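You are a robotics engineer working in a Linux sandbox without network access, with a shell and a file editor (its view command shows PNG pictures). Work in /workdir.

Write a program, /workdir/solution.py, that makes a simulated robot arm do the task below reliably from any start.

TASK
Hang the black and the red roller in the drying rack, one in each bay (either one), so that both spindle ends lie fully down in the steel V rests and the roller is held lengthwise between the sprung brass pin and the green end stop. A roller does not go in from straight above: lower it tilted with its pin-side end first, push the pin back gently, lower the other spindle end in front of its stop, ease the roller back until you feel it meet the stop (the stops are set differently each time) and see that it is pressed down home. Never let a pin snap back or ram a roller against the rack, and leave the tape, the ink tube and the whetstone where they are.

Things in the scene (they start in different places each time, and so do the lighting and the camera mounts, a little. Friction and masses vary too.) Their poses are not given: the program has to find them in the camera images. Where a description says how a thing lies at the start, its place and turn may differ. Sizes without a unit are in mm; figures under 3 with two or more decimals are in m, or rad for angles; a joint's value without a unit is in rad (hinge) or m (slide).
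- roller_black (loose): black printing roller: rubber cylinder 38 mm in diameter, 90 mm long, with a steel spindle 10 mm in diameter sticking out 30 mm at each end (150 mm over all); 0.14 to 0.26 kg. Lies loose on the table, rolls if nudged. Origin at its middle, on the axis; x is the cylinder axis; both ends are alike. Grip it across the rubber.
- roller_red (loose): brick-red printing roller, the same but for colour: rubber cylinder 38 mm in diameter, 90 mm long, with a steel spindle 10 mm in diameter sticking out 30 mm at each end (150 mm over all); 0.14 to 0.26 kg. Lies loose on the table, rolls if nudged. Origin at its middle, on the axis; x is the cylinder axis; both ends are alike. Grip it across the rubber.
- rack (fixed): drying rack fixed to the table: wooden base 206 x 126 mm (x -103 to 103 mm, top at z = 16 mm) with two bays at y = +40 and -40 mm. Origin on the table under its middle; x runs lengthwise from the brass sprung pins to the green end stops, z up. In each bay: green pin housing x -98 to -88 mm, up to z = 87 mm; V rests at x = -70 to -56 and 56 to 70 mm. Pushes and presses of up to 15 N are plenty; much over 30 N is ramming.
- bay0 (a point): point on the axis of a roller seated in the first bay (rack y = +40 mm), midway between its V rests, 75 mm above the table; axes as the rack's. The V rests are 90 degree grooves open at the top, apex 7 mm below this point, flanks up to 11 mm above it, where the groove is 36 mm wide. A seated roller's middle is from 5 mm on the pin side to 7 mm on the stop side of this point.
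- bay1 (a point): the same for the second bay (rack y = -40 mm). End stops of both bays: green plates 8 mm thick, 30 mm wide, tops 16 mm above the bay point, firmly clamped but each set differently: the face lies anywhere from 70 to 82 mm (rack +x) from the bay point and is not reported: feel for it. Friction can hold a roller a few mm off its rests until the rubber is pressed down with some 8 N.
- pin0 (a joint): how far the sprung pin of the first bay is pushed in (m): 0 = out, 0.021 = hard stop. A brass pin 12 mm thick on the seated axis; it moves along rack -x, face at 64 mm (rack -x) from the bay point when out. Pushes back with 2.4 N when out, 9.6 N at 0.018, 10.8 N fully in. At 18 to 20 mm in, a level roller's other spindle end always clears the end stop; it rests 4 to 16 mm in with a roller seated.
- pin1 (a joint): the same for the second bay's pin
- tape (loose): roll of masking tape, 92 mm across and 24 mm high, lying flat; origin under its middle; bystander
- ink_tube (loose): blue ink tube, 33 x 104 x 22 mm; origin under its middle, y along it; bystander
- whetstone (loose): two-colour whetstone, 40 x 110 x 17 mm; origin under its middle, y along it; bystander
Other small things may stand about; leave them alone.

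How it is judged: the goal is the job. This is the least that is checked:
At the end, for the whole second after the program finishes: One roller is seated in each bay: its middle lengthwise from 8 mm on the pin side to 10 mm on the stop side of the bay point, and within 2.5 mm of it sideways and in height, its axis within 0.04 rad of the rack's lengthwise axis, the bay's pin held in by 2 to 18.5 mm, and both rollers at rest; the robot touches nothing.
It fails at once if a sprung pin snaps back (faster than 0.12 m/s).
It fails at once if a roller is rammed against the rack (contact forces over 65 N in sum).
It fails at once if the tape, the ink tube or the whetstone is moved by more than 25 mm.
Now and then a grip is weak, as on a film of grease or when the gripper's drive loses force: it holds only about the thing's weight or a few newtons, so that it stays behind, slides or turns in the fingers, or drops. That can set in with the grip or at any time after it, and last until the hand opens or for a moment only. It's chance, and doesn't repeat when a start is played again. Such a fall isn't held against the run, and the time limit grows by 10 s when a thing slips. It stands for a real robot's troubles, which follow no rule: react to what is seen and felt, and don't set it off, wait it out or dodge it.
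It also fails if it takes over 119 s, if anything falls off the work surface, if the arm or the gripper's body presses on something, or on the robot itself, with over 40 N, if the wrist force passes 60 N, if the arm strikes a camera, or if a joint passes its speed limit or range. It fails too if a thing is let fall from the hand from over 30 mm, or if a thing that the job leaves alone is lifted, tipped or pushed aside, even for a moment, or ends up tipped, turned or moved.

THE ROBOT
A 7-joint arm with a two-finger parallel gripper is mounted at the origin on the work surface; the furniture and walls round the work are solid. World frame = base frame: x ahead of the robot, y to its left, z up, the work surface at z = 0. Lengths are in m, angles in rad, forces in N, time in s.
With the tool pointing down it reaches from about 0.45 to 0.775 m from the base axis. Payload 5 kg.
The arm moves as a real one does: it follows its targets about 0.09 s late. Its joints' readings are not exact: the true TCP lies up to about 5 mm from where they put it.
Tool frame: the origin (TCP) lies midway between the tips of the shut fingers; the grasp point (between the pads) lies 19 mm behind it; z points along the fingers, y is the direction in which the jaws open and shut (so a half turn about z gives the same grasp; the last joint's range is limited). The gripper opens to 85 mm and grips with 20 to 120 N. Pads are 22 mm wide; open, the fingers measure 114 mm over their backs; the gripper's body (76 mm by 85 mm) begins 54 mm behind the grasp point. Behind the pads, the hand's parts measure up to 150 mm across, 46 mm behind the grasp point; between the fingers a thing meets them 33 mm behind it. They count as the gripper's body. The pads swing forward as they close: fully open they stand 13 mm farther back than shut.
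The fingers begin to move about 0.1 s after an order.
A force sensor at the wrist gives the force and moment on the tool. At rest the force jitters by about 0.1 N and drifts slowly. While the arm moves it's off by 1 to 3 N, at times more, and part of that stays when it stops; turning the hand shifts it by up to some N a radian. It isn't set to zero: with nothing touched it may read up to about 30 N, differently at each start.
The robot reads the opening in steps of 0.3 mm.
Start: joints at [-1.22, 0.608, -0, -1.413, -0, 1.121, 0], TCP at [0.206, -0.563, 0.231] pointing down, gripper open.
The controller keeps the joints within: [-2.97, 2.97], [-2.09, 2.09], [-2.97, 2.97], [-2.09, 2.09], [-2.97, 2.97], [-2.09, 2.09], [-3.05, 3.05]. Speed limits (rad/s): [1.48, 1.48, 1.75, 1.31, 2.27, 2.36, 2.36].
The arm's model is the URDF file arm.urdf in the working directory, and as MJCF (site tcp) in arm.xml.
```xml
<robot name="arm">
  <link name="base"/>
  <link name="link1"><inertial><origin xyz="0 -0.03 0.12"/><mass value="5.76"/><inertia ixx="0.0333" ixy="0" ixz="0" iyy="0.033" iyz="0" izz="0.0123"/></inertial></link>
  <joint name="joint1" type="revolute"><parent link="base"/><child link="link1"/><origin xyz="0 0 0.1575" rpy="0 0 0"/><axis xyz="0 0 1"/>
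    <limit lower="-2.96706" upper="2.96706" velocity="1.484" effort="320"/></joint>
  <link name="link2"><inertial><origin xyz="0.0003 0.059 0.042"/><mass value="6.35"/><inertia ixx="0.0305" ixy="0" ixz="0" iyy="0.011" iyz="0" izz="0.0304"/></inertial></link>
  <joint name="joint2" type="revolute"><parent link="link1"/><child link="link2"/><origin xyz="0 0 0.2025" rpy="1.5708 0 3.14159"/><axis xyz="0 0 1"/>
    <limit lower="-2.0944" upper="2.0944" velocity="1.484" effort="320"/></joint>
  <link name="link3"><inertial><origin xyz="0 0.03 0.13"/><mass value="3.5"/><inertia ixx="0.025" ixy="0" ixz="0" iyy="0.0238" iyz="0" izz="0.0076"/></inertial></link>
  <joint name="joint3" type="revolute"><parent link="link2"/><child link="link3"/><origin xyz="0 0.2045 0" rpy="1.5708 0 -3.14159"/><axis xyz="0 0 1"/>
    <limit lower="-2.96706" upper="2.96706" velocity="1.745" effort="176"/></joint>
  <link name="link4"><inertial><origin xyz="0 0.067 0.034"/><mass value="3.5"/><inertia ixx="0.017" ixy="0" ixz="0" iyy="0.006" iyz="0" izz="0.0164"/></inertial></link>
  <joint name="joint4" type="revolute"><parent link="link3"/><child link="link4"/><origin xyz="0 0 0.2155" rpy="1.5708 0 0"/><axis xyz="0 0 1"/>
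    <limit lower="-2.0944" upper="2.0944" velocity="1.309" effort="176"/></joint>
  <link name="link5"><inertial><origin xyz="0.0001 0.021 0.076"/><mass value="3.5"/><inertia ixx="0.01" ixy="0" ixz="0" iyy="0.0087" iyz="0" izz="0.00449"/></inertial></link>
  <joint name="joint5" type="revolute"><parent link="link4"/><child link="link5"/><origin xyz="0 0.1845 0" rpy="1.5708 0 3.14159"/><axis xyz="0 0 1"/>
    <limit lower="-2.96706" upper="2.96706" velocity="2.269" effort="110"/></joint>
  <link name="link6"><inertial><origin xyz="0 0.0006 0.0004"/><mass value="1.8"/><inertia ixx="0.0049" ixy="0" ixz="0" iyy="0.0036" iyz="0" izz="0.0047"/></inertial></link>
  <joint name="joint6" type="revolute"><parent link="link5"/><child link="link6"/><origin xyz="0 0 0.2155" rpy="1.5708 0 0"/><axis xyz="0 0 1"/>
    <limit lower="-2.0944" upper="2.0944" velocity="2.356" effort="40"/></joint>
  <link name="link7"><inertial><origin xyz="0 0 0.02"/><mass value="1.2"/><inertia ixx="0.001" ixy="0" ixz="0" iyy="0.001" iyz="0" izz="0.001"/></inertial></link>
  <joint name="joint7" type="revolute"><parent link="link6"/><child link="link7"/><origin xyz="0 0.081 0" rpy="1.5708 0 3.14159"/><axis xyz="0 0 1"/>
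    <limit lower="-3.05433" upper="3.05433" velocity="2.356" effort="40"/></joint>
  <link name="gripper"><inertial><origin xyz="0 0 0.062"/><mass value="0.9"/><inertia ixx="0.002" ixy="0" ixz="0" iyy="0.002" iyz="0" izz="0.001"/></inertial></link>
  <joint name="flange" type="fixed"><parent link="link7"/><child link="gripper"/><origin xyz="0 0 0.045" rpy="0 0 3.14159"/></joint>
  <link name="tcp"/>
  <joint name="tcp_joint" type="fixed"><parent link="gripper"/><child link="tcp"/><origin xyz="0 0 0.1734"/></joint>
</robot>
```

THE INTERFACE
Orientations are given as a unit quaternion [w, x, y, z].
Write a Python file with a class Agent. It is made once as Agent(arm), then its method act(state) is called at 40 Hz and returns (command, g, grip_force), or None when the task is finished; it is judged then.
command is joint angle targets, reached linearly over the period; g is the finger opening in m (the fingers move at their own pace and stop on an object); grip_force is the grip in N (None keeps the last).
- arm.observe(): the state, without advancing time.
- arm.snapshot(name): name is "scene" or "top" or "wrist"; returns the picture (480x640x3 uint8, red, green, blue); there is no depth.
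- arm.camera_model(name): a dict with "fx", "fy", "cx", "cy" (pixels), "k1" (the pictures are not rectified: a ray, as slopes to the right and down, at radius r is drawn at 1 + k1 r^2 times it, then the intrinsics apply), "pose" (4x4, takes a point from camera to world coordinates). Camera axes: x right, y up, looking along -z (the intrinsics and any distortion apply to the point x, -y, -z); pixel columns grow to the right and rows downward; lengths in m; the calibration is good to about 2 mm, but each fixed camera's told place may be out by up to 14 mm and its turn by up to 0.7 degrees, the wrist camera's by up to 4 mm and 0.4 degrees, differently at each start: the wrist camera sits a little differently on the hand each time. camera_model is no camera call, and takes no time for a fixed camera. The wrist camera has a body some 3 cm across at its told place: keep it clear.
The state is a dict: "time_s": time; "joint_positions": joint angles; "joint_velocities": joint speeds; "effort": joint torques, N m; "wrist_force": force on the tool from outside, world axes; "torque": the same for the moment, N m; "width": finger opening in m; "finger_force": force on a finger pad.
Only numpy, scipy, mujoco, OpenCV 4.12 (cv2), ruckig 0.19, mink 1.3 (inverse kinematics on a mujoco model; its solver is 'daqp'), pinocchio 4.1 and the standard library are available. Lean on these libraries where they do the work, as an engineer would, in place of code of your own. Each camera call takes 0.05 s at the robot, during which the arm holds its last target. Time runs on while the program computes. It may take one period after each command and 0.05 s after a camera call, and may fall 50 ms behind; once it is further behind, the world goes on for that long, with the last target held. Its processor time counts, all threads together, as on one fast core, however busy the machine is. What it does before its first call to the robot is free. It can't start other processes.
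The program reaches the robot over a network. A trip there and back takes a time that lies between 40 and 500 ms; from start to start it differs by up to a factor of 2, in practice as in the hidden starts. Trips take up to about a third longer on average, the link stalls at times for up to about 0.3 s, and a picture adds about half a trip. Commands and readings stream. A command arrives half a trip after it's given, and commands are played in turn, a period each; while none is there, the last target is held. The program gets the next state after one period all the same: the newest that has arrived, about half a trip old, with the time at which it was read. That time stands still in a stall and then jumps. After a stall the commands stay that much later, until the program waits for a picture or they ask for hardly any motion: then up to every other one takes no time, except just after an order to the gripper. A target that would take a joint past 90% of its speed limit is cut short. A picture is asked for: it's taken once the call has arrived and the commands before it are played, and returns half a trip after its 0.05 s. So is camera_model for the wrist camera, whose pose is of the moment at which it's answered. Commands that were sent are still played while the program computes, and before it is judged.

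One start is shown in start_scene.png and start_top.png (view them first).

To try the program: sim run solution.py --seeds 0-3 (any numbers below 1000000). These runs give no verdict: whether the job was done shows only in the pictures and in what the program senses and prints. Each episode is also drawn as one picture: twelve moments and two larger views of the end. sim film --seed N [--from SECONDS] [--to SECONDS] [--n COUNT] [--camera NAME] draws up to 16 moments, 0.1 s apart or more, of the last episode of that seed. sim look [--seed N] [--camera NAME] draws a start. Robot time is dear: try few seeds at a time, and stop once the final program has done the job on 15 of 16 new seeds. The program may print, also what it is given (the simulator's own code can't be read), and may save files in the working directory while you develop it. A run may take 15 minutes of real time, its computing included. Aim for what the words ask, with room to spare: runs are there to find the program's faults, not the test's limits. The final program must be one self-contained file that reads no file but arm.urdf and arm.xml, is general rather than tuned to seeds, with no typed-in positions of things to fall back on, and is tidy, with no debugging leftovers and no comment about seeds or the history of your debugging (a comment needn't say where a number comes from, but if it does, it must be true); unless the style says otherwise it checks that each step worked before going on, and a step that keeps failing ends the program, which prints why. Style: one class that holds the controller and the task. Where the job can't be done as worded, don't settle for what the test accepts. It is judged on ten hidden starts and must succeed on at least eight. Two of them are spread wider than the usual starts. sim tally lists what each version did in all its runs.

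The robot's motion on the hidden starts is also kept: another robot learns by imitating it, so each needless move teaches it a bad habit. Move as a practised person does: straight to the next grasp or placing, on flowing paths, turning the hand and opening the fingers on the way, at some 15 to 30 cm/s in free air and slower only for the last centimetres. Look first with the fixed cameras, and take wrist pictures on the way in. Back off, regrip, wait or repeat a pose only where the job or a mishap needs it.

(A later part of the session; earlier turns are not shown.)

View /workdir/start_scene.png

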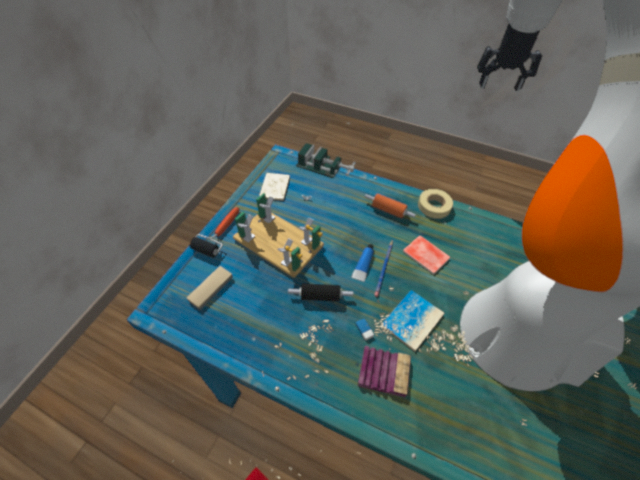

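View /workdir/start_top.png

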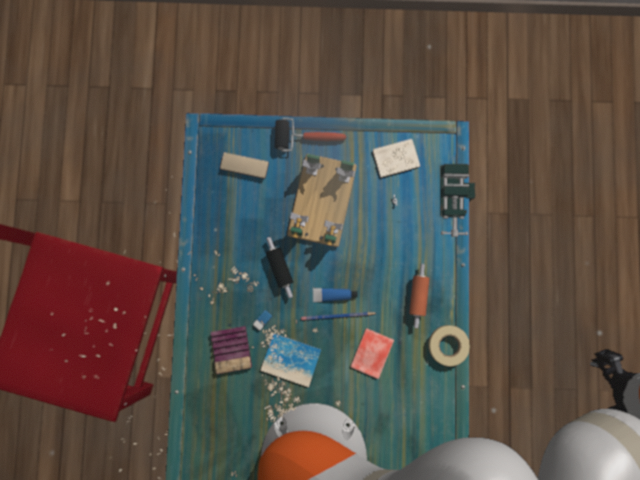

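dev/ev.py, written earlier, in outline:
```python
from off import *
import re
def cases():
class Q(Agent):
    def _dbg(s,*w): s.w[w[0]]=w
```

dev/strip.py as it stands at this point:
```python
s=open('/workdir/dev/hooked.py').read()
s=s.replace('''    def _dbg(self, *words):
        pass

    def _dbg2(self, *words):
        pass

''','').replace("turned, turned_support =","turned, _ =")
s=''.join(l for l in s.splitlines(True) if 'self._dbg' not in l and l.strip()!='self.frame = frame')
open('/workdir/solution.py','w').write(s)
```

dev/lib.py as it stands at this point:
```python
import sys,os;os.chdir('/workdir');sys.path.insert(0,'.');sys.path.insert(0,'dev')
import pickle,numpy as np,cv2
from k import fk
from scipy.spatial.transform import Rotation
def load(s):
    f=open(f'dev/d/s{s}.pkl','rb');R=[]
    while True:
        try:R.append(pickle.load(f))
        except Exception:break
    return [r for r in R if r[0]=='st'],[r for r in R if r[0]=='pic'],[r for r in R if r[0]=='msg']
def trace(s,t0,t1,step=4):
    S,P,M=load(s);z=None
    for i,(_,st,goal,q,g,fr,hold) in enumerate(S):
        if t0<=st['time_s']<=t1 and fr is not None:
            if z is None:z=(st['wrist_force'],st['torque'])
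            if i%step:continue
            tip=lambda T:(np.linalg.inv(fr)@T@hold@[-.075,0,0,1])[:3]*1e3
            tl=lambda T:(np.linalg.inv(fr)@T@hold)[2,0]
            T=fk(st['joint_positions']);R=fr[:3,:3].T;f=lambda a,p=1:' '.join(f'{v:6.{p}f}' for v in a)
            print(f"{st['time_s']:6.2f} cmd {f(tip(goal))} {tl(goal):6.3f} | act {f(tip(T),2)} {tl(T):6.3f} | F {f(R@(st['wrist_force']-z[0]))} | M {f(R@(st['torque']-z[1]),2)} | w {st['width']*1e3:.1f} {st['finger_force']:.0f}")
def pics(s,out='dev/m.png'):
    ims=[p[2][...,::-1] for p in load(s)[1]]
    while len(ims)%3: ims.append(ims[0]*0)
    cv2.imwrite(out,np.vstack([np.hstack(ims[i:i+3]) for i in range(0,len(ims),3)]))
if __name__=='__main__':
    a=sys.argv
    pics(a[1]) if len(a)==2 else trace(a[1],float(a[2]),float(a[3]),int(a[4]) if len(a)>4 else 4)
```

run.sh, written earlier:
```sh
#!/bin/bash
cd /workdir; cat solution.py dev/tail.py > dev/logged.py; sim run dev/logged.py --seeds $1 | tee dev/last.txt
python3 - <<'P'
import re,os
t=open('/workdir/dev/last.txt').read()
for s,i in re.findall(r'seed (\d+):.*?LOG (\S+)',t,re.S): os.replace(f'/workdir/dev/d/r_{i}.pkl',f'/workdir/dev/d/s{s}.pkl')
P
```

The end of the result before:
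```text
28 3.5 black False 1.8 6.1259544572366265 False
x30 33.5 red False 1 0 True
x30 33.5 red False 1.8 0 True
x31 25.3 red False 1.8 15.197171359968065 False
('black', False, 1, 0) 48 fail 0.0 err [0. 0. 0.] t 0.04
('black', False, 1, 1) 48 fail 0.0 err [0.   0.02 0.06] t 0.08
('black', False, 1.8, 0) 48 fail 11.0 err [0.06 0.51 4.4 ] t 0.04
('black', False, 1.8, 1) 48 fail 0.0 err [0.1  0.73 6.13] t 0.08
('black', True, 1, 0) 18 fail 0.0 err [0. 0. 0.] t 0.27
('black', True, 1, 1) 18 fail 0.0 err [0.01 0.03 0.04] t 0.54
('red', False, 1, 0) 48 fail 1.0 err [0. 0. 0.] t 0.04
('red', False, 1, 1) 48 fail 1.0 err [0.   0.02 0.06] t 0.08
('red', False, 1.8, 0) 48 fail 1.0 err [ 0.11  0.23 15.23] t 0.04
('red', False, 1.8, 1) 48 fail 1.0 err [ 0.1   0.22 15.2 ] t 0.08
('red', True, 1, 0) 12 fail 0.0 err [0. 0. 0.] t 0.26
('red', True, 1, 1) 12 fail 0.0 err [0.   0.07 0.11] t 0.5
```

```bash
cd /workdir && cat > dev/ev4.py <<'P'
from ev import *
def bloom(im,gain,k):
    L=(im.astype(np.float32)/255)**2.2*gain
    return (np.clip(L+k*cv2.GaussianBlur(np.clip(L-.8,0,1),(0,0),35),0,1)**(1/2.2)*255).astype(np.uint8)
a=Q(None)
def one(k,im):
    a.w={};a.seen_turn=0;d=k['d'];a.mount=d['mount'].copy();a.rack=d['rack'];a.hold=d['hold'];a.rack_seen=k['seen'];v=a._view(im,k['cam'])
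    ok=a._locate_held(v,k['c']);ok2=a._locate_rack(v);st=a._locate_stop(v,a._bay(k['bay']))
    return ok,ok2,a._relative(a._bay(k['bay']),k['T']@a.hold)[:3,3]*1e3,st*1e3,a.w['held'][3],a.w['held'][6][1],a.w['rack'][3]
for g,kk in ((1.3,.5),(.5,0)):
  E=[]
  for k in cases():
    b=one(k,k['im']);r=one(k,bloom(k['im'],g,kk));e=abs(r[2]-b[2]).max()
    if not(r[0] and r[1]) or e>1.2 or abs(r[3]-b[3])>1.5: print(g,k['s'],k['c'],k['bay'],r[:2],(r[2]-b[2]).round(1),round(r[3]-b[3],1),r[4],round(r[5],3),r[6])
    E.append(e)
  print(g,len(E),np.percentile(E,[50,90]).round(2))
P
python3 dev/ev4.py
```

```text
1.3 x30 black 0 (True, True) [-0.   0.  -0.1] -1.6 98 -0.011 272
1.3 x31 black 1 (False, True) [1.1 2.9 1.5] -0.1 64 0.049 230
1.3 406 red 1 (False, True) [0.  2.2 2.2] -0.0 87 0.041 220
1.3 54 [0.11 0.32]
0.5 54 [0.04 0.11]
```

```bash
cd /workdir && python3 dev/strip.py; awk 'length>120{print FNR": "length}' solution.py; sed -n '/def _locate_roller/,/def _locate_held/p' solution.py; md5sum solution.py; sim run solution.py --seeds 600-605 | tee dev/f1.txt | sed 's/(forces smoothed.*limit)//' | grep -v -e printed -e drawn
```

```text
    def _locate_roller(self, view, colour, anywhere):
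        """A roller's pose near its last known place: flat on the table, or else at any height and slant."""
        def guesses(height):
            centre, radius = self.rollers[colour][:2, 3], 0.2 if anywhere else 0.14
            return [self._search_roller(view, mask, centre, radius, height)[0] for mask in (colour, f"hazy {colour}")]

        best, support = max((self._fit_roller(view, colour, guess, [.01, .01, .003, .1, 0, 0], (6, 6, 3, 2))
                             for guess in guesses(ROLLER_RADIUS)), key=lambda fit: fit[1])
        flat = abs(best[2, 3] - ROLLER_RADIUS) < 9 * MM
        if flat:
            best[2, 3] = (best[2, 3] + ROLLER_RADIUS) / 2       # camera and joints err about equally
        else:
            support = 0
        if anywhere:
            support *= 1.15
            for height in (0.035, 0.055, 0.075, 0.095):
                for guess, pitch in itertools.product(guesses(height), (0, 0.25, -0.25)):
                    roller, count = self._fit_roller(view, colour, guess @ self._pose(pitch=pitch),
                                                     [.01, .01, .01, .1, .1, 0], (12, 6, 3, 2))
                    if count > support and 0.015 < roller[2, 3] < 0.13:
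                        best, support = roller, count
        return best if support >= 50 else None

    def _locate_held(self, view, colour):
26e998d7ae59eee43d5776f5a488c413  solution.py
seed 600: ran (36.18 s, 1.14 s of it while the program computed)
  peaks : {'wrist_N': 18.24, 'joint_speed': 0.45}
      5.4 s: the black roller did not stay put in the fingers
     19.1 s: the black roller is pressed home in bay 1
     33.2 s: the red roller is pressed home in bay 0
     34.7 s: both rollers are seated
seed 601: ran (32.85 s, 0.6 s of it while the program computed)
  peaks : {'wrist_N': 17.77, 'joint_speed': 0.43}
     15.3 s: the red roller is pressed home in bay 1
     29.7 s: the black roller is pressed home in bay 0
     31.4 s: both rollers are seated
seed 602: ran (34.38 s, 0.58 s of it while the program computed)
  peaks : {'wrist_N': 20.8, 'joint_speed': 0.39}
     16.2 s: the red roller is pressed home in bay 1
     31.2 s: the black roller is pressed home in bay 0
     32.9 s: both rollers are seated
seed 603: ran (36.03 s, 0.6 s of it while the program computed)
  peaks : {'wrist_N': 27.62, 'joint_speed': 0.48}
     17.3 s: the black roller is pressed home in bay 1
     33.0 s: the red roller is pressed home in bay 0
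     34.5 s: both rollers are seated
seed 604: ran (34.2 s, 0.58 s of it while the program computed)
  peaks : {'wrist_N': 17.42, 'joint_speed': 0.54}
     16.0 s: the black roller is pressed home in bay 1
     31.1 s: the red roller is pressed home in bay 0
     32.7 s: both rollers are seated
seed 605: ran (36.06 s, 0.56 s of it while the program computed)
  peaks : {'wrist_N': 22.28, 'joint_speed': 0.47}
     16.5 s: the red roller is pressed home in bay 1
     32.8 s: the black roller is pressed home in bay 0
     34.5 s: both rollers are seated
6 run
```

```bash
cd /workdir && sim run solution.py --seeds 606-610 | tee dev/f2.txt | sed 's/(forces smoothed.*limit)//' | grep -v -e printed -e drawn
```

```text
seed 606: ran (35.93 s, 0.62 s of it while the program computed)
  peaks : {'wrist_N': 17.96, 'joint_speed': 0.69}
     17.0 s: the red roller is pressed home in bay 1
     32.6 s: the black roller is pressed home in bay 0
     34.4 s: both rollers are seated
seed 607: ran (42.38 s, 1.63 s of it while the program computed)
  peaks : {'wrist_N': 20.38, 'joint_speed': 0.64}
      6.7 s: the red roller did not stay put in the fingers
     24.5 s: the red roller is pressed home in bay 1
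     39.4 s: the black roller is pressed home in bay 0
     40.9 s: both rollers are seated
seed 608: ran (51.88 s, 1.29 s of it while the program computed)
  peaks : {'wrist_N': 18.8, 'joint_speed': 0.62}
     10.2 s: the roller feels wrong on its way in
     12.1 s: the red roller did not stay put in the fingers
     33.0 s: the red roller is pressed home in bay 1
     48.6 s: the black roller is pressed home in bay 0
     50.4 s: both rollers are seated
seed 609: ran (31.52 s, 0.58 s of it while the program computed)
  peaks : {'wrist_N': 18.65, 'joint_speed': 0.47}
     15.0 s: the black roller is pressed home in bay 1
     28.5 s: the red roller is pressed home in bay 0
     30.1 s: both rollers are seated
seed 610: ran (48.2 s, 1.26 s of it while the program computed)
  peaks : {'wrist_N': 18.69, 'joint_speed': 0.7}
      8.6 s: the roller feels wrong on its way in
      9.9 s: the red roller did not stay put in the fingers
     28.9 s: the red roller is pressed home in bay 1
     45.1 s: the black roller is pressed home in bay 0
     46.7 s: both rollers are seated
5 run
```

```bash
cd /workdir && sim run solution.py --seeds 611-615 | tee dev/f3.txt | sed 's/(forces smoothed.*limit)//' | grep -v -e printed -e drawn; python3 - <<'P'
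import cv2,glob,numpy as np,os
ims=[]
for s in range(600,616):
    f=max(glob.glob(f'/workdir/pics/film_*_{s}.png'),key=os.path.getmtime);im=cv2.imread(f)[675:1125,100:480].copy()
    ims.append(cv2.putText(im,str(s),(280,430),0,1,(255,255,255),2))
cv2.imwrite('/workdir/dev/m.png',np.vstack([np.hstack(ims[i:i+4]) for i in range(0,16,4)]))
P
sim film --seed 608 --from 8.5 --to 16 --n 16 --camera wrist; sim film --seed 610 --from 7 --to 14.5 --n 16 --camera wrist
```

View /workdir/dev/m.png

```text
seed 611: ran (32.38 s, 0.57 s of it while the program computed)
  peaks : {'wrist_N': 53.01, 'joint_speed': 0.73}
     14.7 s: the red roller is pressed home in bay 1
     29.4 s: the black roller is pressed home in bay 0
     30.9 s: both rollers are seated
seed 612: ran (34.3 s, 0.58 s of it while the program computed)
  peaks : {'wrist_N': 18.39, 'joint_speed': 0.43}
     15.3 s: the black roller is pressed home in bay 1
     31.2 s: the red roller is pressed home in bay 0
     32.8 s: both rollers are seated
seed 613: ran (33.82 s, 0.6 s of it while the program computed)
  peaks : {'wrist_N': 19.27, 'joint_speed': 0.42}
     15.4 s: the black roller is pressed home in bay 1
     30.7 s: the red roller is pressed home in bay 0
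     32.3 s: both rollers are seated
seed 614: ran (35.25 s, 0.58 s of it while the program computed)
  peaks : {'wrist_N': 20.01, 'joint_speed': 0.5}
     16.5 s: the black roller is pressed home in bay 1
     32.0 s: the red roller is pressed home in bay 0
     33.7 s: both rollers are seated
seed 615: ran (32.97 s, 0.56 s of it while the program computed)
  peaks : {'wrist_N': 18.15, 'joint_speed': 0.34}
     15.1 s: the red roller is pressed home in bay 1
     29.8 s: the black roller is pressed home in bay 0
     31.5 s: both rollers are seated
5 run
picture: /workdir/pics/part_6_608.png
picture: /workdir/pics/part_7_610.png
```

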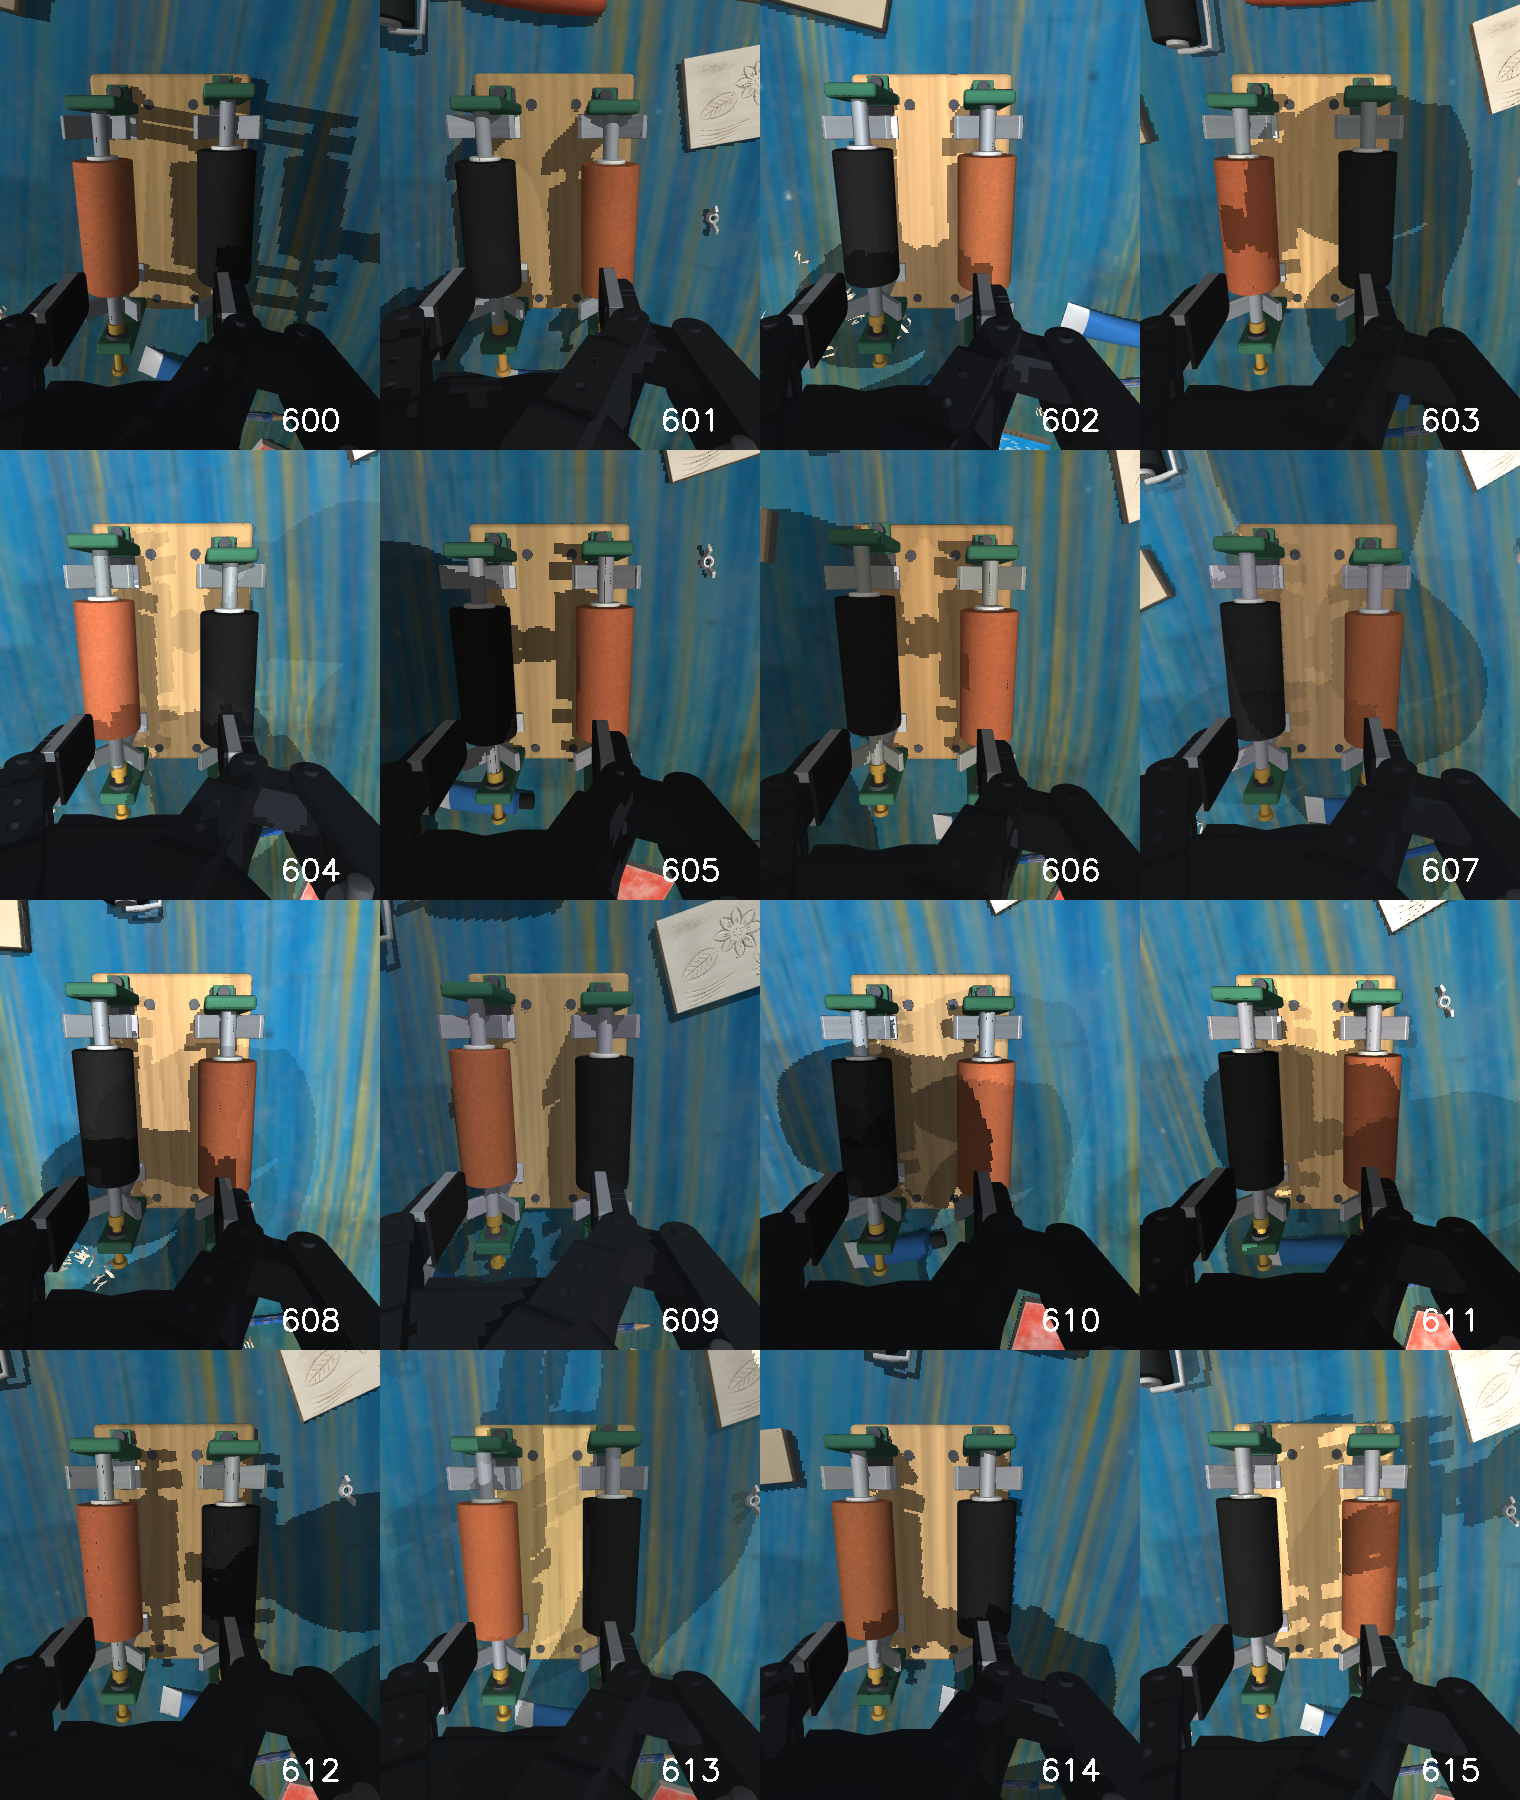

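```bash
cd /workdir && cp pics/part_6_608.png dev/p608.png; dev/run.sh 611 | cut -c1-170; python3 - <<'P'
import sys;sys.path.insert(0,'dev')
from lib import *
S,P,M=load('611')
F=np.array([r[1]['wrist_force'] for r in S]);t=np.array([r[1]['time_s'] for r in S]);d=np.linalg.norm(F-np.median(F,0),axis=1)
print(t[d>25],d[d>25].round())
i=d.argmax()
for r in S[i-24:i+20:2]:
    st=r[1];T=fk(st['joint_positions']);print(f"{st['time_s']:.2f}",(r[2][:3,3]*1e3).round(1),(T[:3,3]*1e3).round(1),T[:3,2].round(2),st['wrist_force'].round(1),round(st['width']*1e3,1),round(st['finger_force']))
P
```

View /workdir/pics/part_6_608.png

```text
seed 611: ran (32.52 s, 0.58 s of it while the program computed)
  peaks (forces smoothed over 0.04 s; joint_speed as a share of its limit): {'wrist_N': 53.33, 'joint_speed': 0.73}
  printed:
    LOG 223967923_7472
      3.1 s: roller red [ 0.4468 -0.1818  0.0178] 110 [ 0.456 -0.184  0.019]
      3.1 s: grasp 0.01 -0.9553 [0.009, 0.009, 0.004, 0.009, -0.004, 0.01, -0.01]
      6.8 s: held [-0.0823 -2.0209 -2.5192] [0.     0.0003] 89 free [-0.0843 -2.0068 -2.5564] [-0.0005  0.0028] 89
      6.8 s: rack [543.4819 -64.4436  -3.2288] [-0.008   0.0036 -0.1982] 294 was [543.2492 -64.9081   0.    ] -0.2105
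      6.8 s: stop 76.2426 22 [(70.0, 0), (73.9, 3), (76.2, 22), (76.2, 22), (82.0, 0)]
     11.3 s: surplus 1.1948 2.439
     13.9 s: flank 1 [ 6.0089 13.3938  3.4434 -0.0715 -0.0872] [1.2484 2.7988 0.     0.778  2.2324] 1.0 9.6532
     14.7 s: flank 2 [ 6.0602  6.6231 17.0576 -0.1293  0.0254] [1.0486 1.3924 1.3716 1.5751 2.1334] 1.0 inf
     14.7 s: the red roller is pressed home in bay 1
     17.4 s: roller black [0.4847 0.2045 0.018 ] 106 [0.4828 0.2062 0.019 ]
     17.4 s: grasp 0.01 -1.0 [0.01, 0.01, 0.01, 0.01, 0.01, 0.01, 0.01]
     20.7 s: held [-0.4363  0.1547 -2.7056] [0.0028 0.0011] 97 free [-0.4451  0.1801 -2.7926] [0.0019 0.0057] 97
     20.7 s: rack [545.4422 -64.7564  -1.005 ] [-0.0108  0.0021 -0.1946] 274 was [543.4819 -64.4436  -3.2288] -0.1982
     20.7 s: stop 78.0353 23 [(70.0, 0), (73.3, 6), (78.0, 21), (78.0, 22), (78.0, 23)]
     25.0 s: surplus 0.4336 1.617
     27.6 s: flank 1 [ 6.0372 11.7915  1.8637 -0.0492  0.0841] [-0.3338  4.5648  0.      0.8738  2.4309] 1.0 7.4531
     29.5 s: flank 2 [ 5.6206  4.2166 12.175  -0.0991  0.1139] [-0.479   3.3746  3.529   2.2017  0.4312] 1.0 8.0351
     29.5 s: the black roller is pressed home in bay 0
     31.1 s: rack [544.2674 -65.0285  -1.8551] [-0.0101  0.0009 -0.1967] 201 was [545.4422 -64.7564  -1.005 ] -0.1946
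     31.1 s: check black [ 3.3216  0.3006 -0.5846] [ 0.0084 -0.0307] 83 -0.6426 0.1386
     31.1 s: check red [ 1.851  -0.3895 -2.6407] [-0.0028 -0.0064] 84 -2.6662 -0.1283
     31.1 s: both rollers are seated
seed 611 drawn, picture: /workdir/pics/film_105_611.png
1 run
[ 4.9417  4.9583  4.9917  5.0167  5.0417  5.0667  5.0917  5.1083  5.125   5.1667  5.1917  5.2083  5.2417  5.2583  5.2667  5.2917 18.7833] [44. 62. 57. 55. 55. 54. 55. 55. 54. 54. 54. 54. 53. 51. 49. 41. 35.]
4.35 [ 446.5 -180.3   13.4] [ 449.4 -194.6   60.2] [-0.06  0.29 -0.96] [ 6.7 -0.5  0.4] 58.1 0
4.42 [ 446.3 -179.6   11.1] [ 448.6 -190.7   47.6] [-0.06  0.29 -0.96] [ 5.8 -0.1  1. ] 58.1 0
4.47 [ 446.3 -179.4   10.3] [ 448.  -187.9   38.3] [-0.06  0.29 -0.96] [ 7.9  0.2 -0.5] 58.1 0
4.50 [ 446.3 -179.3   10.2] [ 447.7 -186.1   32.4] [-0.06  0.29 -0.96] [ 7.1 -0.8  0.4] 58.1 0
4.57 [ 446.3 -179.3   10.2] [ 447.  -182.9   22.3] [-0.06  0.29 -0.96] [ 7.7 -1.8 -0.4] 58.1 0
4.62 [ 446.3 -179.3   10.2] [ 446.7 -181.3   16.8] [-0.06  0.29 -0.96] [ 8.3 -0.1 -0.9] 58.1 0
4.67 [ 446.3 -179.3   10.2] [ 446.3 -180.1   13.2] [-0.06  0.29 -0.96] [ 6.9  0.1 -1.2] 58.1 0
4.71 [ 446.3 -179.3   10.2] [ 446.2 -179.6   11.5] [-0.06  0.29 -0.96] [ 7.3 -1.2 -1.1] 58.1 0
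4.77 [ 446.3 -179.3   10.2] [ 446.2 -179.3   10.5] [-0.06  0.29 -0.96] [ 7.3 -1.1  0.1] 58.1 0
4.80 [ 446.3 -179.3   10.2] [ 446.2 -179.3   10.3] [-0.06  0.29 -0.96] [ 7.3 -1.4  0.7] 58.1 0
4.85 [ 446.3 -179.3   10.2] [ 446.3 -179.3   10.2] [-0.06  0.29 -0.96] [ 7.  -1.3  0.8] 54.4 0
4.92 [ 446.3 -179.3   10.2] [ 446.3 -179.3   10.2] [-0.06  0.29 -0.96] [ 7.1 -1.4  1. ] 44.9 0
4.96 [ 446.3 -179.3   10.2] [ 445.9 -178.2   10.6] [-0.06  0.29 -0.95] [ 2.5 33.2 50.8] 38.8 24
5.02 [ 446.3 -179.3   10.3] [ 445.8 -177.    11.2] [-0.06  0.29 -0.95] [-0.9 21.  49.4] 35.7 66
5.07 [ 446.3 -179.3   11.1] [ 445.8 -177.    11.2] [-0.06  0.29 -0.95] [-0.5 20.8 48.8] 35.7 66
5.11 [ 446.3 -179.3   13.4] [ 445.8 -177.    11.2] [-0.06  0.29 -0.95] [-0.4 20.6 49.1] 35.7 66
5.17 [ 446.3 -179.3   17.6] [ 445.8 -177.    11.2] [-0.06  0.29 -0.95] [-0.5 20.8 48.8] 35.7 66
5.21 [ 446.3 -179.3   24.1] [ 445.8 -177.1   11.2] [-0.06  0.29 -0.95] [-0.5 20.7 48.9] 35.7 66
5.26 [ 446.3 -179.3   32.6] [ 445.8 -177.    11.2] [-0.06  0.29 -0.95] [ 0. 21. 45.] 35.7 66
5.29 [ 446.3 -179.3   43.1] [ 445.8 -177.1   11.4] [-0.06  0.29 -0.95] [ 1.6 21.8 33.5] 35.7 67
5.35 [ 446.3 -179.3   54.8] [ 446.1 -178.1   12. ] [-0.06  0.29 -0.95] [ 6.6 -1.8 -4.4] 35.7 70
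5.42 [ 446.3 -179.3   67. ] [ 446.1 -179.2   15.3] [-0.06  0.29 -0.96] [ 7.  -1.1 -5.2] 35.7 70
```

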